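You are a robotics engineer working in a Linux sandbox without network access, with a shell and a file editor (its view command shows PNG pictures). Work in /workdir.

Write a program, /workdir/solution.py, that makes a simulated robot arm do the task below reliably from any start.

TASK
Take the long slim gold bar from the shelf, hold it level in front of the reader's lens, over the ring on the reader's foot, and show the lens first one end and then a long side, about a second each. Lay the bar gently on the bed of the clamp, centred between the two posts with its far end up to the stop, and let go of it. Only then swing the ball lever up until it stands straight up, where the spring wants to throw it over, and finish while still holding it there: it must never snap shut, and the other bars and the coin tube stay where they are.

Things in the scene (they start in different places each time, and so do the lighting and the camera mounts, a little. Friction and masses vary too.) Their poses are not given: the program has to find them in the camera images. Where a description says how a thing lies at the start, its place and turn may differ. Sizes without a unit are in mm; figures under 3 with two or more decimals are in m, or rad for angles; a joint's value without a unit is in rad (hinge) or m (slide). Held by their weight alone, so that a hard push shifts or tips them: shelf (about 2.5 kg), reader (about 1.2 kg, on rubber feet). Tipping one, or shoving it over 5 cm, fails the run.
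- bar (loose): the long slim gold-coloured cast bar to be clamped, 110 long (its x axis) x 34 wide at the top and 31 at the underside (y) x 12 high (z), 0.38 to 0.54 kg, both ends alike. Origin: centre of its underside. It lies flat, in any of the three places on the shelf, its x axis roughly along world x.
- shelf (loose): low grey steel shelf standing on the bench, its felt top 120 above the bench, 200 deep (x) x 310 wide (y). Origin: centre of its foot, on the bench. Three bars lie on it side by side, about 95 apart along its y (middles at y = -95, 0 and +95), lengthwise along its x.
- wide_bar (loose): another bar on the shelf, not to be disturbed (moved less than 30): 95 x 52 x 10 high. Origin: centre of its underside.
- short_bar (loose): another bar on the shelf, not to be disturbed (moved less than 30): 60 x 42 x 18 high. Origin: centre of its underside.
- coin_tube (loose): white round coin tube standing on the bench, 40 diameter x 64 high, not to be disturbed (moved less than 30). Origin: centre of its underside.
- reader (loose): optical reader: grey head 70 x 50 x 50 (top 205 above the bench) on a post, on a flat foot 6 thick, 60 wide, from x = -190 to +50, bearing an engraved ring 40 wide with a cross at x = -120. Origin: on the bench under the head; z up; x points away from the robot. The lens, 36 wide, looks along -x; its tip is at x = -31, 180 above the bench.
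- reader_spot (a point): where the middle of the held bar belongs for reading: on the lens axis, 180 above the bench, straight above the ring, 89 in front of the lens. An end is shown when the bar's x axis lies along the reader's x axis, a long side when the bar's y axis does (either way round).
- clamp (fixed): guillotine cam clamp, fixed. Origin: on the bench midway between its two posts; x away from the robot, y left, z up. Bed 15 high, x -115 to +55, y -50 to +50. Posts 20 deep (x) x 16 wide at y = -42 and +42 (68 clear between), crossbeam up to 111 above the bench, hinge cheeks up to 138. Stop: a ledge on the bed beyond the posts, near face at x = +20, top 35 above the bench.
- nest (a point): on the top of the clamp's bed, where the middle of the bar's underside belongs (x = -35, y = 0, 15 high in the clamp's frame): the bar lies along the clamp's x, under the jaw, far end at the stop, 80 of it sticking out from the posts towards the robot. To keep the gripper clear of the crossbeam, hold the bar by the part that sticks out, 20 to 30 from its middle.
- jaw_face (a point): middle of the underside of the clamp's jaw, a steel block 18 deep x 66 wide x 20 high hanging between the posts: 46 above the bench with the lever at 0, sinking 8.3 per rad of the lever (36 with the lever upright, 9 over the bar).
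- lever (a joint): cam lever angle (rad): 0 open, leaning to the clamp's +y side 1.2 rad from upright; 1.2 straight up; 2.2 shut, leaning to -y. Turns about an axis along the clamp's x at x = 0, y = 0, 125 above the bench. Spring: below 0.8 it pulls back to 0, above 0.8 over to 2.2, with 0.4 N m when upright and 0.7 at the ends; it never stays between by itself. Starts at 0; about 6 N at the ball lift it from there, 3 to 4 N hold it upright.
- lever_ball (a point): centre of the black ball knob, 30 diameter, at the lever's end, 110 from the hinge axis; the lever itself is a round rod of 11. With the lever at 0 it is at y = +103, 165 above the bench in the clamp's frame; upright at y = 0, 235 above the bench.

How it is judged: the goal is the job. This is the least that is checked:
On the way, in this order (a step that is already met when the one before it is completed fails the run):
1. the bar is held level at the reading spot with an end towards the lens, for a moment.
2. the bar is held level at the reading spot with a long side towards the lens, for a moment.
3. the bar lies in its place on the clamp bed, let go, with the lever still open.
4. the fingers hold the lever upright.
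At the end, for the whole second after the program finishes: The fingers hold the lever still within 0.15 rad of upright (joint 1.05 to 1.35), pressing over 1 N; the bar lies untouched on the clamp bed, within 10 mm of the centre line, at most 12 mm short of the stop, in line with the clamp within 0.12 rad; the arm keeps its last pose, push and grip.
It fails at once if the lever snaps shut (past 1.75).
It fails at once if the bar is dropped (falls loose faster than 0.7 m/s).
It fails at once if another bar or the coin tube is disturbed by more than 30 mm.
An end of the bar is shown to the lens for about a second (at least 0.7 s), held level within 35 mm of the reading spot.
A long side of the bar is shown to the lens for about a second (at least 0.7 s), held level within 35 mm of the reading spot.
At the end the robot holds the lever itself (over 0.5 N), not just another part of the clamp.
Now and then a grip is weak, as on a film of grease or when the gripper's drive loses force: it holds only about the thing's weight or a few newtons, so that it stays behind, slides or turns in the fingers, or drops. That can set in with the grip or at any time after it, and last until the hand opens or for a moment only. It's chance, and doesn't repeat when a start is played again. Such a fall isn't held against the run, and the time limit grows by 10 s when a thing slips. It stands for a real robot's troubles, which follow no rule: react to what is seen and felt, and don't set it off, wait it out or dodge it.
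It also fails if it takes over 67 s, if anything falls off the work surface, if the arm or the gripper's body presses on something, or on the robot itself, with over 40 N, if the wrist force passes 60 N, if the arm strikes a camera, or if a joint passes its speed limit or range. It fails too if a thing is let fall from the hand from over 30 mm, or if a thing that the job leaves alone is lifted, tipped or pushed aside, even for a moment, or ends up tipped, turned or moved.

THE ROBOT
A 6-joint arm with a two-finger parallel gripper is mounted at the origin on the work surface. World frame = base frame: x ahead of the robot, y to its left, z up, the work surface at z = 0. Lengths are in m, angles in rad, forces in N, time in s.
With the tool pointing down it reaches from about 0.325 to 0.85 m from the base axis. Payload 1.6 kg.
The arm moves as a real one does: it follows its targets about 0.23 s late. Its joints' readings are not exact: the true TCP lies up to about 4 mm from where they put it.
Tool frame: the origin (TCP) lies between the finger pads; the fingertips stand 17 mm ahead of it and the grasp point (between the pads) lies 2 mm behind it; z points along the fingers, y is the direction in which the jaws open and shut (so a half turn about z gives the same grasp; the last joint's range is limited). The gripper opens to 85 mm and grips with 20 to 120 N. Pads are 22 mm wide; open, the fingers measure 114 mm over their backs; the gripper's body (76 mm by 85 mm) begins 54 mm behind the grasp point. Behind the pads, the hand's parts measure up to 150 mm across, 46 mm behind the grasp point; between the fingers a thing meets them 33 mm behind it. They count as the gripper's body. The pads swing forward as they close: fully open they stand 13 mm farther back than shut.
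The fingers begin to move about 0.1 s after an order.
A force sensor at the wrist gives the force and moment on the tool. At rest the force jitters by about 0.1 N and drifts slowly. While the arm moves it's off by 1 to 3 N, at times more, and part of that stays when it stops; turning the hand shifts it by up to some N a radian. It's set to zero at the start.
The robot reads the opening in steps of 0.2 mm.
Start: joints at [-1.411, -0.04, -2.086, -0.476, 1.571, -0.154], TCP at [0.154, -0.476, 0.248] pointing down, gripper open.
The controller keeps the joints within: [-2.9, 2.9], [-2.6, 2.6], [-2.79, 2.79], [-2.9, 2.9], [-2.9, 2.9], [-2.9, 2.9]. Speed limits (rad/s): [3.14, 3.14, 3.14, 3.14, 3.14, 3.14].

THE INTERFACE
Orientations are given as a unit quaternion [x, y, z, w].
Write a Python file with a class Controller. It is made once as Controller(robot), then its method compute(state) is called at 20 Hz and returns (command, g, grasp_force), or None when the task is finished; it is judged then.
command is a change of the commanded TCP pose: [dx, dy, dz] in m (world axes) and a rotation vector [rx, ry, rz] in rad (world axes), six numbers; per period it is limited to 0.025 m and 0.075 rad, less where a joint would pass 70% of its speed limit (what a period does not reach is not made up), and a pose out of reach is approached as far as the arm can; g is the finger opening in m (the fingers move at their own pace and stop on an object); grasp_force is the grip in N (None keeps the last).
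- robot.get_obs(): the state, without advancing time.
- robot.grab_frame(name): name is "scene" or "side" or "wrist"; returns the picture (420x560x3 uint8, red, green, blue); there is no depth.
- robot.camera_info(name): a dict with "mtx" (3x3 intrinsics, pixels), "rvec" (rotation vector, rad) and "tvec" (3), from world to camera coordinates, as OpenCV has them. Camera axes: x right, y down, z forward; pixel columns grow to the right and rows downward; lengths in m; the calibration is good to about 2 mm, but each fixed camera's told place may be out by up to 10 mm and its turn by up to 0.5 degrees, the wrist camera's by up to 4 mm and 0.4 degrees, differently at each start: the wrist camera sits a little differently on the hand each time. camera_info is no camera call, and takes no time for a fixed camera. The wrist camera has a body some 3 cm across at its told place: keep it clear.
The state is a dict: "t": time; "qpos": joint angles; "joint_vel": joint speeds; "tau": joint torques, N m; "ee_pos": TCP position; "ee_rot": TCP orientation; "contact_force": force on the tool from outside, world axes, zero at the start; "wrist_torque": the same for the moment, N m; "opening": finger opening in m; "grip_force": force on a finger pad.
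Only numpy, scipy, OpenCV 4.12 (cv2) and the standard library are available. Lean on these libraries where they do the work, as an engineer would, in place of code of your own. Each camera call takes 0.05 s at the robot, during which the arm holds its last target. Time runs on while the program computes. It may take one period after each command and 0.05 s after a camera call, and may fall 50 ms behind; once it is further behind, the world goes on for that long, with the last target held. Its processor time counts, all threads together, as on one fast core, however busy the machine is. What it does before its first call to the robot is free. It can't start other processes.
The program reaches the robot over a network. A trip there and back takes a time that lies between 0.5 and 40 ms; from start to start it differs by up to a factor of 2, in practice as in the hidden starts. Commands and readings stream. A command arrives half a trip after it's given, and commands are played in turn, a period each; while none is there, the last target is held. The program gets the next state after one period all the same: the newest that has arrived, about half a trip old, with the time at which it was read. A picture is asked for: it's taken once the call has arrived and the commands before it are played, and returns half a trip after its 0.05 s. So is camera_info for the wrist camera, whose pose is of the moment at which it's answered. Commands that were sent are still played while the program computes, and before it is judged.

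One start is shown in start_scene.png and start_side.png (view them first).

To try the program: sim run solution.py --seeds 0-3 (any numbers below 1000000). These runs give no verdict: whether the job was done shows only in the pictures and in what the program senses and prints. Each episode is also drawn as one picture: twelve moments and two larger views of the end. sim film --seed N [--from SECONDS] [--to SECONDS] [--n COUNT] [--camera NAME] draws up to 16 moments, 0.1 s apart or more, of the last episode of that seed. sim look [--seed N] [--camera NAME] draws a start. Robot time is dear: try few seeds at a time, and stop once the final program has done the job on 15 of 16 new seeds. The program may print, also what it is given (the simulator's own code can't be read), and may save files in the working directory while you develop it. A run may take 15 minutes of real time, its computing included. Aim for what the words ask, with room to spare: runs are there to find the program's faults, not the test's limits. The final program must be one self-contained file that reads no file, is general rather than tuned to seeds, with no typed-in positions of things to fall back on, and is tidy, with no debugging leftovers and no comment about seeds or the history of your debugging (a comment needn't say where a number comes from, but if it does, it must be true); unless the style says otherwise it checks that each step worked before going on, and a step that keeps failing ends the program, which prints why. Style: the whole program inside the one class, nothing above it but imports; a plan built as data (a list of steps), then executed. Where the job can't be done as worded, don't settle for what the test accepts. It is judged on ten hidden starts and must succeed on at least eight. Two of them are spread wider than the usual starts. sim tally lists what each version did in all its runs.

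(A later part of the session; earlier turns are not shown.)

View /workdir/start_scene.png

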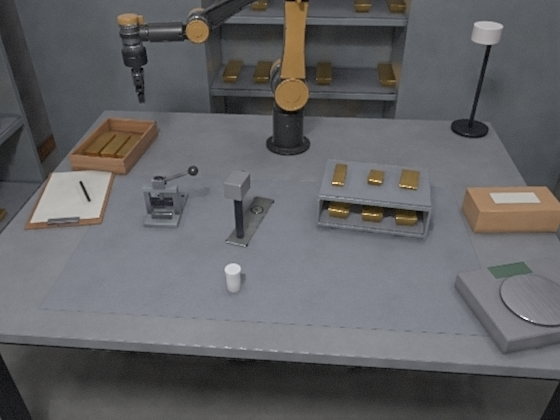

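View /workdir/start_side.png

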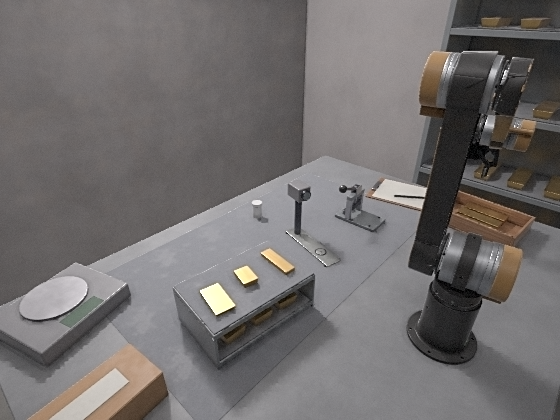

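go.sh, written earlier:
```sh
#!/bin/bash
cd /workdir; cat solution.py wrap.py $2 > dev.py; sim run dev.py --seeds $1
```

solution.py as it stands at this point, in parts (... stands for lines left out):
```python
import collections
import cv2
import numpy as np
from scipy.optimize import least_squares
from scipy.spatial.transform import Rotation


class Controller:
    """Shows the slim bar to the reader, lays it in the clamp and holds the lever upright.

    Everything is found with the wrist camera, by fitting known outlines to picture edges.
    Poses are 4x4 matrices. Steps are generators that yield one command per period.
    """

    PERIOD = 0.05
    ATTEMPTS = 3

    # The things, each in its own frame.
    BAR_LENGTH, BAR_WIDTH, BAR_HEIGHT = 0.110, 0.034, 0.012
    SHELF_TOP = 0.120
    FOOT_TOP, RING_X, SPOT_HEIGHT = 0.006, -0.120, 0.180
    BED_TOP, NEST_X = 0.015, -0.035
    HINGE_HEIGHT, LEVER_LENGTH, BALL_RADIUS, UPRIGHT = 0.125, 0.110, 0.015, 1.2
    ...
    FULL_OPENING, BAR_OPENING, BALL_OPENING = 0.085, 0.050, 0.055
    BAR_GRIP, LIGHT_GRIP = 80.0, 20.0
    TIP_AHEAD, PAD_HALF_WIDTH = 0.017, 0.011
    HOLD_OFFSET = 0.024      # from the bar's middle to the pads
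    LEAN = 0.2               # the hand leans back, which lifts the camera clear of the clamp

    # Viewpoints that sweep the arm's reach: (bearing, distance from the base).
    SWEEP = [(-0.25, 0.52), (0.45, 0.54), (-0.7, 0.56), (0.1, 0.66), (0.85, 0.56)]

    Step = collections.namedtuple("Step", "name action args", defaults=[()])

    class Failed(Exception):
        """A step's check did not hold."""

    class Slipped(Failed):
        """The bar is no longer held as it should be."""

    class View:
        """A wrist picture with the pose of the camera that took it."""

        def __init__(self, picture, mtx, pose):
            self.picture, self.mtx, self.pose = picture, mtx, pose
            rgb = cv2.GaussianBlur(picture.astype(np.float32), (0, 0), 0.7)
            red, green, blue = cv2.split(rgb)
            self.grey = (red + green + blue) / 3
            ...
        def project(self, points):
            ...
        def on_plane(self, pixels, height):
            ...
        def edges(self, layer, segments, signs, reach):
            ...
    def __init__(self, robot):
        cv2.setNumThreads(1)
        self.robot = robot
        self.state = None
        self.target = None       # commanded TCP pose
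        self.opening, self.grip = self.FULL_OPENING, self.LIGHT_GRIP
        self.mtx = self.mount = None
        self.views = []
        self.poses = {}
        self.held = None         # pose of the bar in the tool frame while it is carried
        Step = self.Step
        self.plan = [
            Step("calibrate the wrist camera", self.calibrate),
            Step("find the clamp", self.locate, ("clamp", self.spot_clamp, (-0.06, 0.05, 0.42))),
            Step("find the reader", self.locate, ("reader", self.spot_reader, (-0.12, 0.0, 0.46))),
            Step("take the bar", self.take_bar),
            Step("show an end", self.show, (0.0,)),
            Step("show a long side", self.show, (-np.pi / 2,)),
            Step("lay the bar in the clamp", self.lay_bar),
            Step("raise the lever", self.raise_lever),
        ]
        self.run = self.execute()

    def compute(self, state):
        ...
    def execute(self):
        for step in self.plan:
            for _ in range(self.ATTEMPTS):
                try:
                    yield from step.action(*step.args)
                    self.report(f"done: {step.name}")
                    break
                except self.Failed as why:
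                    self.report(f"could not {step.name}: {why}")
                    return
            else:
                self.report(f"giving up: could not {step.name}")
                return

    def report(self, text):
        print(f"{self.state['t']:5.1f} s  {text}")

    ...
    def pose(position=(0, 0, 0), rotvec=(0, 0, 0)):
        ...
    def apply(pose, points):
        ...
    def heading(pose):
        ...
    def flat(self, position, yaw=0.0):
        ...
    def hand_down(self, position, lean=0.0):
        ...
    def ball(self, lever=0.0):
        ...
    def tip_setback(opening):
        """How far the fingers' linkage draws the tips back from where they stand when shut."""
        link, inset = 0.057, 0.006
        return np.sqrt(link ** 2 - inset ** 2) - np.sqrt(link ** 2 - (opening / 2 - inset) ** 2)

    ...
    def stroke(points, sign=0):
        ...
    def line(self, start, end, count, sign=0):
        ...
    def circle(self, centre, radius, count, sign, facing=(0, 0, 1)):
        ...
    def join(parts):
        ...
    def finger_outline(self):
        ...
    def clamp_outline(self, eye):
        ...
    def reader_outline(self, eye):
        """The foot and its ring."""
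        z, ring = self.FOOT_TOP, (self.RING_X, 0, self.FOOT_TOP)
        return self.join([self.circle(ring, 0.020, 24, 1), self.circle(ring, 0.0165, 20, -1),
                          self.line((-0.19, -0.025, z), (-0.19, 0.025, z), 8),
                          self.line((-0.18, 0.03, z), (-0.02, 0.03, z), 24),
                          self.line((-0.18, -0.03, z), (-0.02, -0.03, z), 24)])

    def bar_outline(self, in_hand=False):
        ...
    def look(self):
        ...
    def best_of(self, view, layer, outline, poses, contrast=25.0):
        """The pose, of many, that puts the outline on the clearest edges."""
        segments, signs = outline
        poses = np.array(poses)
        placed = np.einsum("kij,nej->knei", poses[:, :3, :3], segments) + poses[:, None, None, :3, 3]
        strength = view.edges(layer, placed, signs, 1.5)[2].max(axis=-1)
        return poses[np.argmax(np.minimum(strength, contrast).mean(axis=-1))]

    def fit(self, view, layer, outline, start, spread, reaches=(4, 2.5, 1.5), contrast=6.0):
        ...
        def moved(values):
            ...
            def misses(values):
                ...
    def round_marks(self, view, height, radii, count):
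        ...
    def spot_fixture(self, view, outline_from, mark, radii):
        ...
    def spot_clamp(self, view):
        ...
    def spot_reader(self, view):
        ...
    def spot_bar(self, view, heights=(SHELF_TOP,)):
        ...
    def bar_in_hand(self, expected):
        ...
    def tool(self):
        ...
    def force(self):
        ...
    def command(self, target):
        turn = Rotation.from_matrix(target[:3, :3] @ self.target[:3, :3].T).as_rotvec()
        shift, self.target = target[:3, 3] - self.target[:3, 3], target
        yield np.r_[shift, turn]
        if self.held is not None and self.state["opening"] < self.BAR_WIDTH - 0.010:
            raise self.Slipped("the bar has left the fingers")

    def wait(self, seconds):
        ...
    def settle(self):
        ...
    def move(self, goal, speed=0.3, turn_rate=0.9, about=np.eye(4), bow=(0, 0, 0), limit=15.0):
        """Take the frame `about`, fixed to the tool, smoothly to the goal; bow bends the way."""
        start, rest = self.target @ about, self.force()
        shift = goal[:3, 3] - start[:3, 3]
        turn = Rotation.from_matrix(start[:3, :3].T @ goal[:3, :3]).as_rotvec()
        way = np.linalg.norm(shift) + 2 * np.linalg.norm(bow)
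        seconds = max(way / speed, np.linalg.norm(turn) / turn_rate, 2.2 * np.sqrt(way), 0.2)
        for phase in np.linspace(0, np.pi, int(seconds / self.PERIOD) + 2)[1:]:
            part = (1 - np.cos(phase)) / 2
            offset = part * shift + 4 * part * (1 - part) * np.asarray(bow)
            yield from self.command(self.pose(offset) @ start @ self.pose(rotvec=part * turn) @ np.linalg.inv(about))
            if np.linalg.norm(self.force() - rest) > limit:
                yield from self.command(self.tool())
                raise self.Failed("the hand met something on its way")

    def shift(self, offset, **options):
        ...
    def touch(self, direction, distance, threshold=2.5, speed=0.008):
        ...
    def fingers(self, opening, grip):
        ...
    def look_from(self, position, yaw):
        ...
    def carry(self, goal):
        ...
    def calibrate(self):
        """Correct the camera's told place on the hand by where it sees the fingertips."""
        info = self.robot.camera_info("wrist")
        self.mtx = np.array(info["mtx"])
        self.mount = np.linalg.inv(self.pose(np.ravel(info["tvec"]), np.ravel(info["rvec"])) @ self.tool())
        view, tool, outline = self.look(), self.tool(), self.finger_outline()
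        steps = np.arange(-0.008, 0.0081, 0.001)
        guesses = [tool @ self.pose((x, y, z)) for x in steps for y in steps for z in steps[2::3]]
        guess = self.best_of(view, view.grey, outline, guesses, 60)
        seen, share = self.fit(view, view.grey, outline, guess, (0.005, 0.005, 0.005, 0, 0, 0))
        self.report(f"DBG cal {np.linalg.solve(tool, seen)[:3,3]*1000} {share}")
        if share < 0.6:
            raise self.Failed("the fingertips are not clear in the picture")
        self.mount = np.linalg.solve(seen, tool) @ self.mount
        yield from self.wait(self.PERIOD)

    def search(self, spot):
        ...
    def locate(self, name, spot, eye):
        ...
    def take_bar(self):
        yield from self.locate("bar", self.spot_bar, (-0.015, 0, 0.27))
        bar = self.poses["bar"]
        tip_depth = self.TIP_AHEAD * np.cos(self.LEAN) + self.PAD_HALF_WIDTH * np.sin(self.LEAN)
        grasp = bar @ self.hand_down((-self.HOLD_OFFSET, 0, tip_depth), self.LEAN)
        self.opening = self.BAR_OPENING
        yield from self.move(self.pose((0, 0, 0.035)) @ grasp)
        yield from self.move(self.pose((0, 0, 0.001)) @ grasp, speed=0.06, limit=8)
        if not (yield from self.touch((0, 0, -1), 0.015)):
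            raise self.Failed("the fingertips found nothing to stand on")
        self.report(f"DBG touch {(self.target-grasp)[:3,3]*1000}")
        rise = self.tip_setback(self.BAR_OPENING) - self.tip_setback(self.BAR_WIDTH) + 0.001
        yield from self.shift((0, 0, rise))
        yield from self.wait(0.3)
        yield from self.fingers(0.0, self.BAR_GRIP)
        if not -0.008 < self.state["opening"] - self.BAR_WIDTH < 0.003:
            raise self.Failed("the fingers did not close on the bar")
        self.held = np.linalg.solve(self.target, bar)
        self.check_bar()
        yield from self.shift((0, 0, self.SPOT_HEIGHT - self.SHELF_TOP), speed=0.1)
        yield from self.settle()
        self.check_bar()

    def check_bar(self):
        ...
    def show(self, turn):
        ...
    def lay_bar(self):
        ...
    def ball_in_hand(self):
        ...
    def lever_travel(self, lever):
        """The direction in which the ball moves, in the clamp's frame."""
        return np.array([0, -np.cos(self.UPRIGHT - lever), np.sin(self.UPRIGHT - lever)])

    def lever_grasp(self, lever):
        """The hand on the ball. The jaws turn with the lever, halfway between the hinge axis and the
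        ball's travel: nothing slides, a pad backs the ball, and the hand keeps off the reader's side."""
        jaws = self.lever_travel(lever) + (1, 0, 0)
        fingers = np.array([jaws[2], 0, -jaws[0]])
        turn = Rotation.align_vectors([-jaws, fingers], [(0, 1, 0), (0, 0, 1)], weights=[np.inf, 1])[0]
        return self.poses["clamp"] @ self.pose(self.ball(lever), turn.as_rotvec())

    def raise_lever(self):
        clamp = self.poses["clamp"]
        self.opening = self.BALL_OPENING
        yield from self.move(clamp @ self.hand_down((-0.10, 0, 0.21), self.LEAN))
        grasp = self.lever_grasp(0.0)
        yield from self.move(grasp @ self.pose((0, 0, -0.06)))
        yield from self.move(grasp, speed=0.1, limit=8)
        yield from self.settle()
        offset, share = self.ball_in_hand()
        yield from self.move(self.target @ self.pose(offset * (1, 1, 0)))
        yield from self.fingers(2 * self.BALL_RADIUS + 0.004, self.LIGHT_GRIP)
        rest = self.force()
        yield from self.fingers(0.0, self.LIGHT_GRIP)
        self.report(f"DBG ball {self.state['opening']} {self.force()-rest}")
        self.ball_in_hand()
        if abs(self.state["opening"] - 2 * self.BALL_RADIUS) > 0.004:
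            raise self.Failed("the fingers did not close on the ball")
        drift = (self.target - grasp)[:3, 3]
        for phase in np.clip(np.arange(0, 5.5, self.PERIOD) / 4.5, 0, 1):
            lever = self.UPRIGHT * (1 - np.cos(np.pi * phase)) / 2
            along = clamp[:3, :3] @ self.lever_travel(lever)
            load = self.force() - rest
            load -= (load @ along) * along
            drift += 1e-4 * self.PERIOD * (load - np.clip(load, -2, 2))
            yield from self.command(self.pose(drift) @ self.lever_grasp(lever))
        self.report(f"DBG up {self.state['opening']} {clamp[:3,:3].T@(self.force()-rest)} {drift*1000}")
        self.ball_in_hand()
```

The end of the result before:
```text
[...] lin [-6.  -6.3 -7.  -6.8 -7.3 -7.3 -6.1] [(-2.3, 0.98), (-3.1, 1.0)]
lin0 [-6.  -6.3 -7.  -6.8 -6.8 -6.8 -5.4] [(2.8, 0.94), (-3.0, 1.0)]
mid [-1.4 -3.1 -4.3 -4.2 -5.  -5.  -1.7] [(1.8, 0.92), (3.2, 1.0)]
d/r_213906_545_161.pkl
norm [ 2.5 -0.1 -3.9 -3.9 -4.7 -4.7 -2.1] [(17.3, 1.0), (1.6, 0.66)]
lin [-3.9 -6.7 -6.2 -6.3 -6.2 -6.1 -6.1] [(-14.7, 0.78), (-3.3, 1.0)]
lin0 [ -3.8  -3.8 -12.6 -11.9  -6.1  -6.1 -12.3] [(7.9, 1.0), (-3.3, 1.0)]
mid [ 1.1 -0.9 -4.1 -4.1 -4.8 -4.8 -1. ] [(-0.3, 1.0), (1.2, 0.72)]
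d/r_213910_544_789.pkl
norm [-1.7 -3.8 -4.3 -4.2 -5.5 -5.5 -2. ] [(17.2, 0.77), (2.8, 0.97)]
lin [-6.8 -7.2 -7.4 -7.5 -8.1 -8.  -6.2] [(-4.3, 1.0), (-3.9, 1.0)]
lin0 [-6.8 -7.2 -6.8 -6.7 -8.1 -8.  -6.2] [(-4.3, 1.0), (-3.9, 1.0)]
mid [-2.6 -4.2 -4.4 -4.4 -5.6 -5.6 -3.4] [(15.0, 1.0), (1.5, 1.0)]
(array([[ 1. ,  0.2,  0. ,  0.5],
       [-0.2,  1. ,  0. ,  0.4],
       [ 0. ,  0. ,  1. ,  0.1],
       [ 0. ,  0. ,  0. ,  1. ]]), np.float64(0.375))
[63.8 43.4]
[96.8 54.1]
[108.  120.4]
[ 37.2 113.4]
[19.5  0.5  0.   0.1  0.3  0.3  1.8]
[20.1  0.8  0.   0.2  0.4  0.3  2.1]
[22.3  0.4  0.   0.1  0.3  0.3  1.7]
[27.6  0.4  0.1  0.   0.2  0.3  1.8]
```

```bash
cd /workdir; cat > solution.py <<'E'
import collections

import cv2
import numpy as np
from scipy.optimize import least_squares
from scipy.spatial.transform import Rotation


class Controller:
    """Shows the slim bar to the reader, lays it in the clamp and holds the lever upright.

    Everything is found with the wrist camera, by fitting known outlines to edges in its pictures;
    heights and the clamp's stop are found by touch. Poses are 4x4 matrices. The steps of the plan
    are generators that yield one command per period and raise Failed when a check does not hold.
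    """

    PERIOD = 0.05
    ATTEMPTS = 4

    # The things, each in its own frame.
    BAR_LENGTH, BAR_WIDTH, BAR_HEIGHT = 0.110, 0.034, 0.012
    SHELF_TOP = 0.120
    FOOT_TOP, RING_X, SPOT_HEIGHT = 0.006, -0.120, 0.180
    BED_TOP, NEST_X = 0.015, -0.035
    HINGE_HEIGHT, LEVER_LENGTH, BALL_RADIUS, UPRIGHT = 0.125, 0.110, 0.015, 1.2

    # The hand.
    FULL_OPENING, BAR_OPENING, BALL_OPENING = 0.085, 0.050, 0.055
    EMPTY_BELOW = 0.024      # the fingers close this far only with neither bar nor ball between them
    BAR_GRIP, LIGHT_GRIP = 80.0, 20.0
    TIP_AHEAD, PAD_HALF_WIDTH = 0.017, 0.011

    # How the job is done.
    LEAN = 0.15              # the wrist leans back, which lifts the camera clear of the clamp
    LANDING_X = -0.075       # the bar's middle is first set down here, in front of the posts
    REAR_HOLD = 0.024        # for the last stretch the bar is held this far behind its middle
    CLEAR_HEIGHT = 0.25      # with the TCP this high, the hand passes over everything
    SWEEP = [(-0.25, 0.52), (0.45, 0.54), (0.1, 0.66), (-0.7, 0.56), (0.85, 0.56)]  # bearing, radius

    Step = collections.namedtuple("Step", "name action args", defaults=[()])

    class Failed(Exception):
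        """A check did not hold."""

    class View:
        """A wrist picture with the pose of the camera that took it."""

        def __init__(self, picture, mtx, pose):
            self.mtx, self.pose = mtx, pose
            self.red, self.green, self.blue = cv2.split(cv2.GaussianBlur(picture.astype(np.float32), (0, 0), 0.7))
            self.grey = (self.red + self.green + self.blue) / 3
            self.glare = np.maximum(np.minimum(self.red, self.green) - 210, 0)
            self.gold = self.red - self.blue + 0.5 * self.glare

        def project(self, points):
            rays = (points - self.pose[:3, 3]) @ self.pose[:3, :3] @ self.mtx.T
            return rays[..., :2] / np.maximum(rays[..., 2:], 1e-3)

        def on_plane(self, pixels, height):
            """The world points, at the given height, that these pixels show."""
            rays = np.c_[pixels, np.ones(len(pixels))] @ (self.pose[:3, :3] @ np.linalg.inv(self.mtx)).T
            return self.pose[:3, 3] + rays * (height - self.pose[2, 3]) / rays[:, 2:]

        def eye(self, frame):
            """The camera's place in the given frame."""
            return np.linalg.solve(frame, self.pose[:, 3])[:3]

        def edges(self, layer, segments, signs, reach):
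            """Middle and normal of each projected segment, and the edge strength along that normal,
            in half pixels from -reach to +reach."""
            ends = self.project(segments)
            middle, along = ends.mean(axis=-2), ends[..., 1, :] - ends[..., 0, :]
            normal = along[..., ::-1] * [-1, 1] / (np.linalg.norm(along, axis=-1, keepdims=True) + 1e-9)
            offsets = np.arange(-reach - 1, reach + 1.1, 0.5)
            at = (middle[..., None, :] + normal[..., None, :] * offsets[:, None]).astype(np.float32)
            profile = cv2.remap(layer, at.reshape(-1, len(signs) * len(offsets), 2), None, cv2.INTER_LINEAR,
                                borderMode=cv2.BORDER_REPLICATE).reshape(at.shape[:-1])
            rise = profile[..., 4:] - profile[..., :-4]
            strength = np.where(signs[:, None] == 0, np.abs(rise), np.maximum(signs[:, None] * rise, 0))
            inside = np.all((middle > 2) & (middle < np.array(layer.shape[::-1]) - 3), axis=-1)
            return middle, normal, strength * inside[..., None]

    def __init__(self, robot):
        cv2.setNumThreads(1)
        self.robot = robot
        self.state = None
        self.target = None       # the commanded TCP pose
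        self.opening, self.grip = self.FULL_OPENING, self.LIGHT_GRIP
        self.mtx = None
        self.mount = None        # the camera's pose in the tool's frame
        self.views = []          # pictures from above that still show the scene as it is
        self.clamp = self.reader = None
        self.held = None         # the bar's pose in the tool's frame, while it is held
        self.taken_from = None   # where the bar lay before it was picked up
        self.left_at = None      # where the bar last left the fingers
        self.blocked_ends = 0    # how often the way down to the bar was blocked
        self.plan = [
            self.Step("calibrate the wrist camera", self.calibrate),
            self.Step("find the clamp", self.find_clamp),
            self.Step("find the reader", self.find_reader),
            self.Step("take the bar", self.take_bar),
            self.Step("show an end", self.show, (0.0,)),
            self.Step("show a long side", self.show, (-np.pi / 2,)),
            self.Step("lay the bar on the clamp's bed", self.lay_on_bed),
            self.Step("bring the bar up to the stop", self.bring_to_stop),
            self.Step("raise the lever", self.raise_lever),
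        ]
        self.commands = self.execute()

    def compute(self, state):
        self.state = state
        if self.target is None:
            self.target = self.tool()
        command = next(self.commands, None)
        return None if command is None else (command, self.opening, self.grip)

    def execute(self):
        """Run the plan. After a failed step the hand is freed and the step is tried again."""
        for step in self.plan:
            for attempt in range(self.ATTEMPTS):
                try:
                    if attempt:
                        yield from self.free_hand()
                    yield from step.action(*step.args)
                    self.report(f"done: {step.name}")
                    break
                except self.Failed as why:
                    reason = str(why)
                    self.report(f"could not {step.name}: {reason}")
            else:
                self.report(f"giving up after {self.ATTEMPTS} attempts to {step.name}: {reason}")
                return

    def report(self, text):
        print(f"{self.state['t']:5.1f} s  {text}")

    # ---- Geometry

    @staticmethod
    def pose(position=(0, 0, 0), rotvec=(0, 0, 0)):
        matrix = np.eye(4)
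        matrix[:3, :3] = cv2.Rodrigues(np.array(rotvec, float))[0]
        matrix[:3, 3] = position
        return matrix

    @staticmethod
    def apply(pose, points):
        return np.asarray(points) @ pose[:3, :3].T + pose[:3, 3]

    @staticmethod
    def heading(pose):
        return np.arctan2(pose[1, 0], pose[0, 0])

    def flat(self, position, yaw):
        return self.pose(position, (0, 0, yaw))

    def hand_down(self, position):
        """Fingers down, the camera towards +x, the wrist leaning back towards -x."""
        return self.pose(position, (0, -self.LEAN, 0)) @ self.pose(rotvec=(np.pi, 0, 0))

    def bar_grasp(self, behind):
        """The hand in the bar's frame, the given distance behind its middle, the tips at its underside."""
        return self.hand_down((-behind, 0, self.TIP_AHEAD * np.cos(self.LEAN) + self.PAD_HALF_WIDTH * np.sin(self.LEAN)))

    @staticmethod
    def tip_setback(opening):
        """How far the fingers' linkage draws the tips back from where they stand when shut."""
        link, inset = 0.057, 0.006
        return np.sqrt(link ** 2 - inset ** 2) - np.sqrt(link ** 2 - (opening / 2 - inset) ** 2)

    def ball(self, lever=0.0):
        """The centre of the ball in the clamp's frame."""
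        lean = self.UPRIGHT - lever
        return np.array([0, self.LEVER_LENGTH * np.sin(lean), self.HINGE_HEIGHT + self.LEVER_LENGTH * np.cos(lean)])

    def ball_travel(self, lever):
        """The direction in which the ball moves, in the clamp's frame."""
        return np.array([0, -np.cos(self.UPRIGHT - lever), np.sin(self.UPRIGHT - lever)])

    def ball_grasp(self, lever):
        """The hand on the ball. The jaws turn with the lever, halfway between the hinge axis and the
        ball's travel: nothing slides, a pad backs the ball, and the hand keeps off the reader's side."""
        jaws = self.ball_travel(lever) + (1, 0, 0)
        fingers = (jaws[2], 0, -jaws[0])
        turn = Rotation.align_vectors([-jaws, fingers], [(0, 1, 0), (0, 0, 1)], weights=[np.inf, 1])[0]
        return self.clamp @ self.pose(self.ball(lever), turn.as_rotvec())

    def tall_things(self):
        """Circles (centre, radius) on the bench that cover the reader's head, the ball and the clamp's frame."""
        return [(self.reader[:2, 3], 0.043), (self.apply(self.clamp, self.ball())[:2], 0.020),
                *((self.apply(self.clamp, (0, y, 0))[:2], 0.015) for y in (-0.04, 0, 0.04))]

    def ground(self, point):
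        """The height of what lies under a point away from the shelf: clamp's bed, reader's foot or bench."""
        for frame, x_range, half_width, top in ((self.clamp, (-0.115, 0.055), 0.05, self.BED_TOP),
                                                (self.reader, (-0.19, 0.05), 0.03, self.FOOT_TOP)):
            x, y, _ = self.apply(np.linalg.inv(frame), point)
            if x_range[0] < x < x_range[1] and abs(y) < half_width:
                return top
        return 0.0

    # ---- Outlines: short segments with a sign each (1: darker on its left, -1: lighter, 0: either)

    @staticmethod
    def stroke(points, sign):
        return np.stack([points[:-1], points[1:]], axis=1), np.full(len(points) - 1, sign)

    @staticmethod
    def join(parts):
        return tuple(np.concatenate(column) for column in zip(*parts))

    def line(self, start, end, count, sign=0):
        return self.stroke(np.linspace(start, end, count + 1), sign)

    def circle(self, centre, radius, count, sign, facing=(0, 0, 1)):
        turn = Rotation.align_vectors([facing], [(0, 0, 1)])[0]
        angles = np.linspace(0, 2 * np.pi, count + 1)
        rim = np.c_[np.cos(angles), np.sin(angles), 0 * angles] * radius / np.cos(np.pi / count)
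        return self.stroke(centre + turn.apply(rim), sign)

    def finger_outline(self):
        half, tip = self.state["opening"] / 2, self.TIP_AHEAD - self.tip_setback(self.state["opening"])
        w = self.PAD_HALF_WIDTH - 0.0013  # the pads look a little narrower than their stated width
        parts = []
        for side in (-1, 1):
            y = side * half
            parts += [self.line((w, y + side * 0.006, tip), (w, y + side * 0.001, tip), 6, side),
                      self.line((w - 0.002, y, tip), (0.002 - w, y, tip), 10, side),
                      self.line((-w, y, tip - 0.004), (-w, y, tip - 0.022), 10, side)]
        return self.join(parts)

    def clamp_outline(self, eye):
        """Ball, lever rod, hinge cheeks, the bed and its two bolts, as seen from the eye."""
        ball, hinge, z = self.ball(), np.array([0, 0, self.HINGE_HEIGHT]), self.BED_TOP
        across = np.cross(ball - hinge, eye - ball)
        across *= 0.0055 / np.linalg.norm(across)
        parts = [self.circle(ball, self.BALL_RADIUS, 36, 1, eye - ball),
                 self.line((-0.115, -0.045, z), (-0.115, 0.045, z), 14)]
        for side in (-1, 1):
            parts += [self.circle((-0.090, side * 0.038, z + 0.001), 0.005, 14, 1),
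                      self.line((-0.110, side * 0.05, z), (-0.035, side * 0.05, z), 10),
                      self.line(hinge + 0.25 * (ball - hinge) + side * across,
                                hinge + 0.80 * (ball - hinge) + side * across, 8),
                      self.line((side * 0.008, -0.012, 0.138), (side * 0.008, 0.012, 0.138), 5)]
        return self.join(parts)

    def reader_outline(self):
        """The foot and its ring."""
        z, ring = self.FOOT_TOP, (self.RING_X, 0, self.FOOT_TOP)
        return self.join([self.circle(ring, 0.020, 24, 1), self.circle(ring, 0.0165, 20, -1),
                          self.line((-0.19, -0.025, z), (-0.19, 0.025, z), 8),
                          self.line((-0.18, 0.03, z), (-0.02, 0.03, z), 24),
                          self.line((-0.18, -0.03, z), (-0.02, -0.03, z), 24)])

    def bar_outline(self, stretch=(-0.052, 0.052), ends=(-1, 1)):
        """The top face inside its bevel: the given stretch of both sides, and the given ends."""
        bevel = 0.0007
        x, y, z = self.BAR_LENGTH / 2 - bevel, self.BAR_WIDTH / 2 - bevel, self.BAR_HEIGHT
        parts = [self.line((stretch[0], side * y, z), (stretch[1], side * y, z), 18, side) for side in (-1, 1)]
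        parts += [self.line((end * x, -0.012, z), (end * x, 0.012, z), 14, -end) for end in ends]
        return self.join(parts)

    # ---- Vision. A match is a pose and the share of the outline that lies on edges there.

    def look(self):
        picture = self.robot.grab_frame("wrist")
        self.state = self.robot.get_obs()
        return self.View(picture, self.mtx, self.tool() @ self.mount)

    @staticmethod
    def best_guess(view, layer, outline, poses, contrast):
        """The pose, of many, that puts the outline on the clearest edges."""
        (segments, signs), poses = outline, np.array(poses)
        placed = np.einsum("kij,nej->knei", poses[:, :3, :3], segments) + poses[:, None, None, :3, 3]
        strength = view.edges(layer, placed, signs, 1.5)[2].max(axis=-1)
        return poses[np.argmax(np.minimum(strength, contrast).mean(axis=-1))]

    def fit(self, view, layer, outline, start, spread, reaches=(4, 2.5, 1.5), contrast=6.0):
        """Pull the outline onto the edges and return the match.

        spread is the error expected in start, as shift and turn in its own axes; 0 holds that freedom.
        """
        segments, signs = outline
        free, spread, centres = np.flatnonzero(spread), np.array(spread), segments.mean(axis=1)

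        def moved(values):
            change = np.zeros(6)
            change[free] = values * spread[free]
            return start @ self.pose(change[:3], change[3:])

        def misses(values):
            gap = view.project(self.apply(moved(values), centres[seen])) - found[seen]
            return np.r_[np.sum(gap * normal[seen], axis=1), 0.3 * values]

        values = np.zeros(len(free))
        for reach in reaches:
            middle, normal, strength = view.edges(layer, self.apply(moved(values), segments), signs, reach)
            peak = np.clip(strength.argmax(axis=1), 1, strength.shape[1] - 2)
            before, top, after = (strength[np.arange(len(peak)), peak + k] for k in (-1, 0, 1))
            seen = (top > contrast) & (top >= before) & (top >= after)
            offset = 0.5 * (peak + 0.5 * (after - before) / np.maximum(2 * top - before - after, 1e-3)) - reach
            found = middle + normal * offset[:, None]
            values = least_squares(misses, values, loss="soft_l1", f_scale=0.4, max_nfev=12, xtol=1e-3).x
        return moved(values), np.sum(np.abs(misses(values)[:-len(free)]) < 1.0) / len(signs)

    @staticmethod
    def round_marks(view, height, radii):
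        """The likeliest places, in a level plane, of a dark ring with these inner and outer radii."""
        scale, size = 0.002, 450
        corner = np.r_[view.pose[:2, 3] - scale * size / 2, height]
        square = np.float32([(0, 0), (size, 0), (size, size), (0, size)])
        pixels = view.project(corner + scale * np.c_[square, np.zeros(4)])
        warp = cv2.getPerspectiveTransform(np.float32(pixels), square)
        plane = cv2.warpPerspective(np.log(view.grey + 20), warp, (size, size), borderMode=cv2.BORDER_REPLICATE)
        plane += np.random.default_rng(0).normal(0, 0.02, plane.shape)  # so that blank areas match nothing
        half = int(round((radii[1] + 0.007) / scale))
        radius = np.hypot(*np.mgrid[-half:half + 1, -half:half + 1]) * scale
        mark = cv2.GaussianBlur(np.float32((radius < radii[0]) | (radius > radii[1])), (0, 0), 0.8)
        likeness = cv2.matchTemplate(plane, mark, cv2.TM_CCOEFF_NORMED)
        rows, cols = np.nonzero(likeness == cv2.dilate(likeness, np.ones((15, 15))))
        best = np.argsort(-likeness[rows, cols])[:5]
        return corner + scale * np.c_[cols[best] + half, rows[best] + half, np.zeros(len(best))]

    def spot_fixture(self, view, outline_from, mark, radii):
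        """Match a thing that stands on the bench facing the robot, by a round mark on it and its outline."""
        matches = []
        for centre in self.round_marks(view, mark[2], radii):
            poses = [self.flat(centre, yaw) @ self.pose(-mark) for yaw in np.arange(-1.2, 1.2, 0.02)]
            guess = self.best_guess(view, view.grey, outline_from(view.eye(poses[len(poses) // 2])), poses, 25)
            matches.append(self.fit(view, view.grey, outline_from(view.eye(guess)), guess, (0.01, 0.01, 0, 0, 0, 0.1)))
        return max(matches, key=lambda match: match[1])

    def spot_clamp(self, view):
        return self.spot_fixture(view, self.clamp_outline, self.ball(), (0, self.BALL_RADIUS))

    def spot_reader(self, view):
        ring = np.array([self.RING_X, 0, self.FOOT_TOP])
        return self.spot_fixture(view, lambda eye: self.reader_outline(), ring, (0.016, 0.020))

    def spot_bar(self, view):
        """Match the slim bar among the gold patches: on the shelf or, once it has been carried, lower down."""
        gold = (view.red - view.blue > 0.25 * view.red + 6) & (view.green > 0.68 * view.red)
        matches = [(None, 0.0)]
        for mask in (gold, gold | (view.gold > 45) & (view.glare > 0), gold | (view.glare > 30)):
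            mask = cv2.morphologyEx(np.uint8(mask), cv2.MORPH_OPEN, np.ones((3, 3)))
            for contour in cv2.findContours(mask, cv2.RETR_EXTERNAL, cv2.CHAIN_APPROX_SIMPLE)[0]:
                pixels, heights = contour[:, 0], [self.SHELF_TOP]
                if self.left_at is not None:
                    heights.append(self.ground(view.on_plane(pixels, self.BAR_HEIGHT).mean(axis=0)))
                matches += [self.match_patch(view, pixels, height) for height in heights]
        return max(matches, key=lambda match: match[1])

    def match_patch(self, view, pixels, height):
        """Match the bar, lying at the given height, to the rim of a gold patch."""
        top = height + self.BAR_HEIGHT
        (x, y), sides, angle = cv2.minAreaRect(np.float32(view.on_plane(pixels, top)[:, :2]))
        in_front = abs(np.arctan2(y, x)) < 1.1 and np.hypot(x, y) < 0.85
        if not in_front or abs(max(sides) - self.BAR_LENGTH) > 0.011 or abs(min(sides) - self.BAR_WIDTH) > 0.010:
            return None, 0.0
        yaw = np.radians(angle + (90 if sides[1] > sides[0] else 0))
        yaw = (yaw + np.pi / 2) % np.pi - np.pi / 2
        pose, share = self.fit(view, view.gold, self.bar_outline(), self.flat((x, y, height), yaw),
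                               (0.01, 0.01, 0.01, 0, 0, 0.1), contrast=12)
        # The fitted height only absorbs errors of apparent size: go back along the line of sight.
        x, y, _ = view.on_plane(view.project(self.apply(pose, [(0, 0, self.BAR_HEIGHT)])), top)[0]
        return self.flat((x, y, height), self.heading(pose)), share

    def bar_on_bed(self):
        """The bar's pose in the clamp's frame, from the part that sticks out, or None if it is not there."""
        view, outline = self.look(), self.bar_outline((-0.052, -0.005), (-1,))
        guesses = [self.clamp @ self.flat((x, y, self.BED_TOP), yaw) for x in np.arange(-0.095, -0.027, 0.002)
                   for y in np.arange(-0.012, 0.0121, 0.002) for yaw in (-0.12, -0.06, 0, 0.06, 0.12)]
        guess = self.best_guess(view, view.gold, outline, guesses, 40)
        pose, share = self.fit(view, view.gold, outline, guess, (0.01, 0.01, 0.001, 0, 0, 0.1), contrast=12)
        return np.linalg.solve(self.clamp, pose) if share > 0.75 else None

    def check_bar(self):
        """See that the bar's front part is still where it belongs in the hand."""
        view, expected = self.look(), self.tool() @ self.held
        pose, share = self.fit(view, view.gold, self.bar_outline((0.022, 0.052), (1,)), expected,
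                               (0.01, 0.002, 0.01, 0, 0, 0.02), (10, 4, 2), 12)
        slide, _, sag = np.linalg.solve(expected, pose)[:3, 3]
        if share < 0.6 or abs(slide) > 0.006 or abs(sag) > 0.008:
            raise self.Failed("the bar has slipped in the fingers")

    def check_ball(self):
        """See that the ball is between the pads, and return its place in the tool's frame."""
        view, tool = self.look(), self.tool()
        outline = self.circle((0, 0, 0), self.BALL_RADIUS, 48, 1, view.eye(tool))
        pose, share = self.fit(view, view.grey, outline, tool, (0.004, 0.004, 0.002, 0, 0, 0), (16, 8, 4, 2))
        place = np.linalg.solve(tool, pose)[:3, 3]
        if share < 0.35 or np.linalg.norm(place) > 0.011:
            raise self.Failed("the ball is not between the pads")
        return place

    # ---- Motion

    def tool(self):
        return self.pose(self.state["ee_pos"], Rotation.from_quat(self.state["ee_rot"]).as_rotvec())

    def force(self):
        return np.array(self.state["contact_force"])

    def command(self, target):
        """Spend one period with this target."""
        turn = Rotation.from_matrix(target[:3, :3] @ self.target[:3, :3].T).as_rotvec()
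        shift, self.target = target[:3, 3] - self.target[:3, 3], target
        yield np.r_[shift, turn]
        if self.held is not None and self.state["opening"] < self.EMPTY_BELOW:
            self.forget_grip()
            raise self.Failed("the bar has left the fingers")

    def wait(self, seconds):
        for _ in range(round(seconds / self.PERIOD)):
            yield from self.command(self.target)

    def rest(self):
        """Wait for the arm to stand still."""
        yield from self.wait(0.25)
        for _ in range(15):
            if np.abs(self.state["joint_vel"]).max() < 0.02:
                break
            yield from self.wait(self.PERIOD)

    def settle(self):
        """Come to rest, and make up for whatever the robot's speed limits cut from the commands."""
        yield from self.rest()
        goal, tool = self.target, self.tool()
        if np.linalg.norm((goal - tool)[:3, 3]) > 0.005 or np.abs(goal - tool)[:3, :3].max() > 0.02:
            self.target = tool
            yield from self.move(goal, speed=0.1, turn_rate=0.5)
            yield from self.rest()

    def move(self, goal, speed=0.3, turn_rate=0.8, about=np.eye(4), bow=(0, 0, 0), limit=12.0):
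        """Take the frame `about`, fixed to the tool, smoothly to the goal.

        bow bends the way; the move fails if the force on the hand changes by more than limit.
        """
        start, unloaded = self.target @ about, self.force()
        shift = goal[:3, 3] - start[:3, 3]
        turn = Rotation.from_matrix(start[:3, :3].T @ goal[:3, :3]).as_rotvec()
        way = np.hypot(np.linalg.norm(shift), 3 * np.linalg.norm(bow))
        seconds = max(way / speed, np.linalg.norm(turn) / turn_rate, 2.2 * np.sqrt(way))
        for phase in np.linspace(0, np.pi, int(seconds / self.PERIOD) + 2)[1:]:
            part = (1 - np.cos(phase)) / 2
            offset = part * shift + 4 * part * (1 - part) * np.asarray(bow)
            yield from self.command(self.pose(offset) @ start @ self.pose(rotvec=part * turn) @ np.linalg.inv(about))
            if np.linalg.norm(self.force() - unloaded) > limit:
                yield from self.back_off()
                raise self.Failed("the hand met something on its way")

    def back_off(self):
        """Take the target back to where the arm is now."""
        yield from self.move(self.tool(), speed=0.3, limit=np.inf)

    def shift(self, offset, **options):
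        yield from self.move(self.pose(offset) @ self.target, **options)

    def touch(self, direction, distance, what, threshold=2.5, speed=0.008):
        """Creep along the direction until something pushes back, then return to where it was met."""
        yield from self.settle()
        direction, unloaded, met_at = np.array(direction, float), self.force(), self.state["ee_pos"]
        for _ in range(int(distance / speed / self.PERIOD) + 5):
            yield from self.command(self.pose(direction * speed * self.PERIOD) @ self.target)
            push = (unloaded - self.force()) @ direction
            if push > threshold:
                yield from self.command(self.pose((met_at - self.target[:3, 3]) @ direction * direction) @ self.target)
                return
            if push < threshold - 1.5:
                met_at = self.state["ee_pos"]
        raise self.Failed(f"{what} was not felt where it should be")

    def fingers(self, opening, grip):
        self.opening, self.grip = opening, grip
        yield from self.wait(0.25)
        for _ in range(20):
            before = self.state["opening"]
            yield from self.wait(0.1)
            if abs(self.state["opening"] - before) < 0.0003:
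                break

    def look_from(self, position, yaw):
        """Take a picture straight down from this place, with the given bearing at its top."""
        yield from self.move(self.flat(position, yaw - np.pi / 2) @ self.pose(rotvec=(np.pi, 0, 0)), about=self.mount)
        yield from self.settle()
        self.views.append(self.look())
        return self.views[-1]

    def carry(self, goal):
        """Take the bar to the goal, on a way bent towards the robot as far as the tall things require."""
        start, part = (self.target @ self.held)[:3, 3], np.linspace(0, 1, 40)[:, None]
        room = np.hypot(self.BAR_LENGTH, self.BAR_WIDTH) / 2 + 0.015
        for bow in np.outer(np.arange(0, 0.15, 0.01), (-1, 0, 0)):
            way = (start + part * (goal[:3, 3] - start) + 4 * part * (1 - part) * bow)[:, :2]
            gaps = [np.linalg.norm(way - centre, axis=1) - radius for centre, radius in self.tall_things()]
            if all(gap.min() > min(room, gap[0], gap[-1]) - 0.002 for gap in gaps):
                break
        yield from self.move(goal, speed=0.22, turn_rate=0.75, about=self.held, bow=bow)

    def swing(self, start, end, drift, unloaded):
        """Take the ball along its arc, giving way to forces across the arc, which only load the hinge.

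        drift, the shift that this has added up to, is updated in place. The way up stops early if
        the grip on the ball changes or the force grows. Returns the angle reached.
        """
        seconds, opening = 1.5 + 3.0 * abs(end - start), self.state["opening"]
        for time in np.arange(0, seconds + 0.7, self.PERIOD):
            lever = start + (end - start) * (1 - np.cos(np.pi * min(time / seconds, 1))) / 2
            load, along = self.force() - unloaded, self.clamp[:3, :3] @ self.ball_travel(lever)
            if end > start and (abs(self.state["opening"] - opening) > 0.005 or np.linalg.norm(load) > 42):
                return lever - 1e-3
            load -= (load @ along) * along
            drift += 1e-4 * self.PERIOD * (load - np.clip(load, -2, 2))
            yield from self.command(self.pose(drift) @ self.ball_grasp(lever))
        return end

    # ---- Finding things

    def search(self, what, spot):
        """Look for a thing in the pictures at hand, then in new ones along the sweep."""
        for view in self.views[::-1]:
            pose, share = spot(view)
            if share > 0.6:
                return pose
        for bearing, radius in self.SWEEP:
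            position = (radius * np.cos(bearing), radius * np.sin(bearing), 0.60)
            if not any(np.allclose(view.pose[:3, 3], position, atol=0.02) for view in self.views):
                pose, share = spot((yield from self.look_from(position, bearing / 2)))
                if share > 0.6:
                    return pose
        raise self.Failed(f"{what} is nowhere to be seen")

    def locate(self, what, spot, viewpoint):
        """Find a thing, then measure it from the viewpoint, which is given in its own frame."""
        rough = yield from self.search(what, spot)
        position = self.apply(rough, viewpoint)
        position[2] = max(position[2], self.CLEAR_HEIGHT + 0.145)
        pose, share = spot((yield from self.look_from(position, np.clip(self.heading(rough), -0.8, 0.8))))
        if share < 0.55 or np.linalg.norm((pose - rough)[:3, 3]) > 0.03:
            raise self.Failed(f"a close look at {what} does not bear out the first")
        return pose

    # ---- Handling the bar

    def grip_bar(self, bar, behind):
        """From above the bar, feel for what it lies on and close the fingers just clear of that."""
        yield from self.move(self.pose((0, 0, 0.002)) @ bar @ self.bar_grasp(behind), speed=0.06, limit=7)
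        yield from self.touch((0, 0, -1), 0.015, "the ground beside the bar")
        yield from self.shift((0, 0, self.tip_setback(self.BAR_OPENING) - self.tip_setback(self.BAR_WIDTH) + 0.001))
        yield from self.wait(0.25)
        yield from self.fingers(0.0, self.BAR_GRIP)
        if not self.EMPTY_BELOW < self.state["opening"] < self.BAR_WIDTH + 0.003:
            raise self.Failed("the fingers did not close on the bar")
        self.held, self.taken_from = np.linalg.solve(self.target, bar), bar

    def forget_grip(self):
        self.left_at, self.held = self.tool() @ self.held, None
        self.views.clear()

    def let_go(self):
        """Open the fingers and lift them a little off the bar."""
        self.forget_grip()
        yield from self.fingers(self.BAR_OPENING, self.LIGHT_GRIP)
        yield from self.shift((0, 0, 0.025), limit=np.inf)

    def set_down(self, place, margin):
        """Lower the bar onto the place until that bears its weight, feeling the last stretch, and let go."""
        yield from self.move(self.pose((0, 0, margin)) @ place, speed=0.15, about=self.held, limit=8)
        yield from self.touch((0, 0, -1), margin + 0.010, "the ground under the bar", 5.0, max(0.008, margin / 3))
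        yield from self.let_go()

    def landing(self):
        return self.clamp @ self.pose((self.LANDING_X, 0, self.BED_TOP))

    def room_for_hand(self, bar):
        """The least gap between hand or camera and a tall thing, on the way down to the bar."""
        parts = [((0.065, 0.013, 0), 0.02), ((-0.02, 0, 0), 0.045), ((-0.01, 0.045, 0), 0.025), ((-0.01, -0.045, 0), 0.025)]
        return min(np.linalg.norm(self.apply(bar, point)[:2] - centre) - size - radius
                   for point, size in parts for centre, radius in self.tall_things())

    def free_hand(self):
        """After a failure: put down the bar if it is still held, open the fingers and rise clear."""
        yield from self.rest()
        if self.held is not None:
            bar = self.target @ self.held
            places = [self.landing(), self.taken_from]
            place = min(places, key=lambda place: np.linalg.norm((place - bar)[:2, 3]))
            if np.linalg.norm((place - bar)[:2, 3]) > 0.05:
                yield from self.carry(self.flat((*place[:2, 3], self.SPOT_HEIGHT + 0.02), self.heading(place)))
            self.grip = self.LIGHT_GRIP  # lets a tilted bar turn level as it lands
            yield from self.set_down(place, np.clip(bar[2, 3] - place[2, 3], 0.004, 0.04))
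        if self.opening < self.BAR_OPENING:
            yield from self.fingers(self.BAR_OPENING, self.LIGHT_GRIP)
        if self.target[2, 3] < self.CLEAR_HEIGHT:
            yield from self.move(self.target @ self.pose((0, 0, -0.04)), limit=np.inf)
            yield from self.shift((0, 0, max(self.CLEAR_HEIGHT - self.target[2, 3], 0)), limit=np.inf)
        self.views.clear()

    # ---- The steps

    def calibrate(self):
        """Correct the camera's told place on the hand by where it sees the fingertips."""
        info = self.robot.camera_info("wrist")
        self.mtx = np.array(info["mtx"])
        self.mount = np.linalg.inv(self.pose(np.ravel(info["tvec"]), np.ravel(info["rvec"])) @ self.tool())
        view, tool, outline = self.look(), self.tool(), self.finger_outline()
        steps = np.arange(-0.008, 0.0081, 0.001)
        guesses = [tool @ self.pose((x, y, z)) for x in steps for y in steps for z in steps[2::3]]
        guess = self.best_guess(view, view.grey, outline, guesses, 60)
        seen, share = self.fit(view, view.grey, outline, guess, (0.005, 0.005, 0.005, 0, 0, 0))
        if share < 0.6:
            yield from self.shift((0.03, 0.03, 0.03))
            raise self.Failed("the fingertips do not stand out in the picture")
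        self.mount = np.linalg.solve(seen, tool) @ self.mount

    def find_clamp(self):
        self.clamp = yield from self.locate("the clamp", self.spot_clamp, (-0.06, 0.05, 0.42))

    def find_reader(self):
        self.reader = yield from self.locate("the reader", self.spot_reader, (self.RING_X, 0, 0.46))

    def take_bar(self):
        """Unless it is in the hand, pick up the bar at its middle, where its weight does not twist the grip."""
        if self.held is not None:
            return
        self.opening = self.FULL_OPENING
        if self.left_at is not None:
            yield from self.look_from((*self.left_at[:2, 3], 0.48), 0.0)
        bar = yield from self.locate("the bar", self.spot_bar, (-0.015, 0, 0.27))
        bearing = np.arctan2(bar[1, 3], bar[0, 3])
        ways = [way for way in (bar, bar @ self.flat((0, 0, 0), np.pi)) if np.cos(self.heading(way) - bearing) > -0.75]
        ways.sort(key=lambda way: -min(self.room_for_hand(way), 0.0))
        bar = ways[self.blocked_ends % len(ways)]
        if self.room_for_hand(bar) < -0.015:
            self.blocked_ends += 1
            raise self.Failed("there is no room for the hand where the bar lies")
        self.opening, grasp = self.BAR_OPENING, bar @ self.bar_grasp(0.0)
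        try:
            if bar[2, 3] < self.SHELF_TOP / 2:
                yield from self.move(self.pose((0, 0, self.CLEAR_HEIGHT - grasp[2, 3])) @ grasp)
            yield from self.move(self.pose((0, 0, 0.035)) @ grasp, speed=0.1, limit=8)
            yield from self.grip_bar(bar, 0.0)
        except self.Failed:
            self.blocked_ends += 1
            raise
        yield from self.shift((0, 0, self.SPOT_HEIGHT - bar[2, 3]), speed=0.13)
        yield from self.settle()
        self.check_bar()

    def show(self, turn):
        """Hold the bar level at the reading spot for a second, turned this far from the lens axis."""
        yield from self.take_bar()
        yield from self.carry(self.reader @ self.flat((self.RING_X, 0, self.SPOT_HEIGHT - self.BAR_HEIGHT / 2), turn))
        yield from self.settle()
        self.check_bar()
        yield from self.wait(0.8)
        self.check_bar()

    def lay_on_bed(self):
        yield from self.take_bar()
        yield from self.carry(self.clamp @ self.pose((self.LANDING_X - 0.015, 0, self.SPOT_HEIGHT)))
        yield from self.move(self.pose((0, 0, 0.03)) @ self.landing(), speed=0.17, about=self.held)
        self.check_bar()
        yield from self.set_down(self.landing(), 0.006)

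    def inspect_bed(self):
        """Look at the bar from low over the front of the clamp's bed."""
        goal = self.clamp @ self.hand_down((self.LANDING_X - 0.045, 0, 0.06))
        if self.target[2, 3] > 0.1:
            yield from self.move(self.pose((0, 0, self.CLEAR_HEIGHT - goal[2, 3])) @ goal)
        yield from self.move(goal, speed=0.15)
        yield from self.settle()
        return self.bar_on_bed()

    def bring_to_stop(self):
        """Take the bar by the part that sticks out, feel its far end up to the stop, and leave it there."""
        bar = yield from self.inspect_bed()
        if bar is None:
            yield from self.free_hand()
            yield from self.lay_on_bed()
            bar = yield from self.inspect_bed()
        if bar is None:
            raise self.Failed("the bar is not on the clamp's bed")
        yield from self.move(self.pose((0, 0, 0.02)) @ self.clamp @ bar @ self.bar_grasp(self.REAR_HOLD))
        yield from self.grip_bar(self.clamp @ bar, self.REAR_HOLD)
        forward, lifted = self.clamp[:3, 0], self.BED_TOP + 0.004
        for x in (min(bar[0, 3], self.NEST_X - 0.005), self.NEST_X - 0.005):
            yield from self.move(self.clamp @ self.pose((x, 0, lifted)), speed=0.05, about=self.held, limit=14)
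        yield from self.touch(forward, 0.014, "the stop")
        yield from self.shift(-0.001 * forward)
        yield from self.touch((0, 0, -1), 0.012, "the clamp's bed", threshold=4.5)
        yield from self.let_go()
        bar = yield from self.inspect_bed()
        if bar is None:
            raise self.Failed("the bar is not on the clamp's bed")
        short, aside, askew = self.NEST_X - bar[0, 3], bar[1, 3], self.heading(bar)
        self.report(f"the bar lies {1000 * short:.1f} mm short, {1000 * aside:.1f} mm aside, {askew:.3f} rad askew")
        if short > 0.007 or abs(aside) > 0.006 or abs(askew) > 0.07:
            raise self.Failed("the bar does not lie in its place")

    def raise_lever(self):
        self.opening, grasp = self.BALL_OPENING, self.ball_grasp(0.0)
        if self.target[2, 3] < 0.2:
            yield from self.shift((0, 0, 0.2 - self.target[2, 3]))
        yield from self.move(grasp @ self.pose((0, 0, -0.06)))
        yield from self.move(grasp, speed=0.1, limit=8)
        yield from self.settle()
        yield from self.move(self.target @ self.pose(self.check_ball() * (1, 1, 0)))
        yield from self.fingers(2 * self.BALL_RADIUS + 0.004, self.LIGHT_GRIP)
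        unloaded, drift = self.force(), (self.target - grasp)[:3, 3]
        yield from self.fingers(0.0, self.LIGHT_GRIP)
        if not self.EMPTY_BELOW < self.state["opening"] < 2 * self.BALL_RADIUS + 0.003:
            raise self.Failed("the fingers did not close on the ball")
        lever = yield from self.swing(0.0, self.UPRIGHT, drift, unloaded)
        try:
            if lever < self.UPRIGHT:
                raise self.Failed("the ball did not follow the hand")
            self.check_ball()
        except self.Failed:
            yield from self.swing(lever, 0.0, drift, unloaded)  # it may be let go only where it is open
            raise
E
cat > wrap.py <<'E'

import pickle, time, os
_Base = Controller
class Controller(_Base):
    def __init__(s, robot):
        super().__init__(robot); s._log=[]; s._pics=[]; s._txt=[]; s._fits=[]
    def look(s):
        pic=s.robot.grab_frame("wrist"); s.state=s.robot.get_obs(); v=s.View(pic,s.mtx,s.tool()@s.mount)
        s._pics.append((s.state['t'],pic,v.mtx,v.pose,s.tool(),s.held,s.state['opening'])); return v
    def fit(s,view,layer,outline,start,*a,**k):
        import sys
        p,sh=super().fit(view,layer,outline,start,*a,**k); n=sys._getframe(1).f_code.co_name
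        if n in('check_bar','check_ball','calibrate','bar_on_bed'): s._fits.append(f"{n[-4:]} {np.round(np.linalg.solve(start,p)[:3,3]*1000,1)} {sh:.2f}")
        return p,sh
    def locate(s,what,spot,vp):
        def sp(v):
            p,sh=spot(v); s._fits.append(f"{what[4:]} {sh:.2f}"); return p,sh
        p=yield from super().locate(what,sp,vp); s._fits.append(f"at {np.round(p[:2,3],3)} {s.heading(p):.2f}"); return p
    def report(s,t):
        s._txt.append((s.state['t'],t)); super().report(t+'   | '+'; '.join(s._fits)); s._fits=[]
    def compute(s,st):
        try: out=super().compute(st)
        except Exception:
            import traceback; print(traceback.format_exc()); out=None
        s._log.append((st,s.target.copy(),s.opening,s.grip))
        if np.linalg.norm(st['contact_force'])>52 or st['t']>76: out=None
        if out is None:
            f=f'/workdir/d/s_{int(time.time())%1000000}_{int(time.time()*1000)%1000}.pkl'
            pickle.dump(dict(log=s._log,pics=s._pics,txt=s._txt,clamp=s.clamp,reader=s.reader),open(f,'wb')); print(f)
        return out
E
./go.sh 3-6
```

```text
seed 3: ran (48.33 s, 0.8 s of it while the program computed)
  peaks (forces smoothed over 0.04 s; joint_speed as a share of its limit): {'wrist_N': 15.74, 'joint_speed': 0.44}
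  printed:
      0.1 s  done: calibrate the wrist camera   | rate [ 1.2  0.  -1.7] 1.00
      4.3 s  done: find the clamp   | clamp 0.94; clamp 0.87; at [ 0.659 -0.255] 0.20
      6.0 s  done: find the reader   | reader 0.87; reader 1.00; at [ 0.65  -0.073] -0.25
     14.2 s  done: take the bar   | bar 0.00; bar 0.00; bar 0.27; bar 1.00; bar 1.00; at [0.49  0.356] -0.26; _bar [ 0.9 -0.  -0.1] 1.00
     17.3 s  done: show an end   | _bar [ 0.9 -0.1 -0.3] 1.00; _bar [ 0.9 -0.1 -0.3] 1.00
     20.8 s  done: show a long side   | _bar [ 0.6 -0.1 -5. ] 1.00; _bar [ 0.6 -0.2 -5. ] 1.00
     26.6 s  done: lay the bar on the clamp's bed   | _bar [ 0.8 -0.  -3.8] 1.00
     35.8 s  the bar lies 1.3 mm short, -1.0 mm aside, -0.002 rad askew   | _bed [ 0.8 -0.8  1.2] 1.00; _bed [0.7 1.  1.4] 1.00
     35.8 s  done: bring the bar up to the stop   | 
     47.0 s  done: raise the lever   | ball [-2.4  0.2  3.1] 0.85; ball [0.2 0.4 2.3] 0.73
    /workdir/d/s_214221_850.pkl
seed 4: ran (47.96 s, 0.75 s of it while the program computed)
  peaks (forces smoothed over 0.04 s; joint_speed as a share of its limit): {'wrist_N': 19.98, 'joint_speed': 0.5}
  printed:
      0.1 s  done: calibrate the wrist camera   | rate [0.4 0.  0.2] 1.00
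      4.2 s  done: find the clamp   | clamp 0.96; clamp 0.81; at [ 0.569 -0.284] 0.00
      6.0 s  done: find the reader   | reader 0.78; reader 1.00; at [ 0.7   -0.019] 0.11
     14.1 s  done: take the bar   | bar 0.00; bar 0.00; bar 0.00; bar 0.80; bar 1.00; at [0.398 0.274] -0.36; _bar [1.5 0.2 1. ] 1.00
     17.1 s  done: show an end   | _bar [ 1.   0.  -1.3] 1.00; _bar [ 1.   0.  -1.5] 1.00
     20.5 s  done: show a long side   | _bar [ 1.  -0.3 -2.1] 1.00; _bar [ 1.  -0.3 -2.1] 1.00
     26.1 s  done: lay the bar on the clamp's bed   | _bar [ 1.4  0.1 -0.7] 1.00
     35.5 s  the bar lies -0.0 mm short, -0.7 mm aside, 0.003 rad askew   | _bed [ 0.2 -0.7  1.4] 1.00; _bed [ 0.  -0.7  0.6] 0.98
     35.5 s  done: bring the bar up to the stop   | 
     46.7 s  done: raise the lever   | ball [-1.4  0.   1.1] 0.83; ball [-0.7  0.3  1.1] 0.77
    /workdir/d/s_214221_230.pkl
seed 5: ran (34.46 s, 0.62 s of it while the program computed)
  peaks (forces smoothed over 0.04 s; joint_speed as a share of its limit): {'wrist_N': 8.65, 'joint_speed': 0.5}
  printed:
      0.1 s  done: calibrate the wrist camera   | rate [ 0.4 -0.2 -1.3] 1.00
      4.3 s  done: find the clamp   | clamp 0.95; clamp 0.82; at [ 0.553 -0.211] 0.09
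      5.9 s  done: find the reader   | reader 0.99; reader 1.00; at [0.585 0.007] 0.02
     14.0 s  done: take the bar   | bar 0.00; bar 0.00; bar 0.00; bar 0.98; bar 1.00; at [0.454 0.314] -0.56; _bar [ 0.6  0.  -0.1] 1.00
     16.9 s  could not show an end: the bar has slipped in the fingers   | _bar [ 0.1 -1.8 -8. ] 1.00; _bar [ 0.1 -1.7 -8. ] 1.00
     27.2 s  could not show an end: there is no room for the hand where the bar lies   | bar 1.00; bar 1.00; at [ 0.481 -0.218] 0.09
     30.1 s  could not show an end: there is no room for the hand where the bar lies   | bar 1.00; bar 1.00; at [ 0.481 -0.218] 0.08
     33.2 s  could not show an end: there is no room for the hand where the bar lies   | bar 1.00; bar 1.00; at [ 0.481 -0.218] 0.08
     33.2 s  giving up after 4 attempts to show an end: there is no room for the hand where the bar lies   | 
    /workdir/d/s_214209_312.pkl
seed 6: ran (45.02 s, 0.83 s of it while the program computed)
  peaks (forces smoothed over 0.04 s; joint_speed as a share of its limit): {'wrist_N': 19.77, 'joint_speed': 0.46}
  printed:
      0.1 s  done: calibrate the wrist camera   | rate [-0.2  0.1  0.2] 1.00
      4.1 s  done: find the clamp   | clamp 0.95; clamp 0.81; at [ 0.64  -0.192] 0.13
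      5.8 s  done: find the reader   | reader 0.90; reader 0.98; at [0.709 0.02 ] 0.07
     12.2 s  done: take the bar   | bar 1.00; bar 0.97; at [0.507 0.225] 0.28; _bar [0.3 0.2 0.3] 1.00
     14.5 s  done: show an end   | _bar [ 0.1 -0.1 -0.4] 1.00; _bar [ 0.2 -0.1 -0.2] 1.00
     18.0 s  done: show a long side   | _bar [0.4 0.2 0.1] 0.96; _bar [0.3 0.1 0. ] 0.96
     23.8 s  done: lay the bar on the clamp's bed   | _bar [0.3 0.3 0.7] 1.00
     32.5 s  the bar lies 0.2 mm short, -0.6 mm aside, 0.002 rad askew   | _bed [-0.  -0.9 -0.2] 1.00; _bed [-0.2 -0.6  1.2] 1.00
     32.5 s  done: bring the bar up to the stop   | 
     43.7 s  done: raise the lever   | ball [-1.   0.2  0.6] 0.71; ball [-1.2  0.3  1.2] 0.83
    /workdir/d/s_214222_842.pkl
seed 3 drawn, picture: /workdir/pics/film_21_3.png
seed 4 drawn, picture: /workdir/pics/film_21_4.png
seed 5 drawn, picture: /workdir/pics/film_21_5.png
seed 6 drawn, picture: /workdir/pics/film_21_6.png
4 run
```

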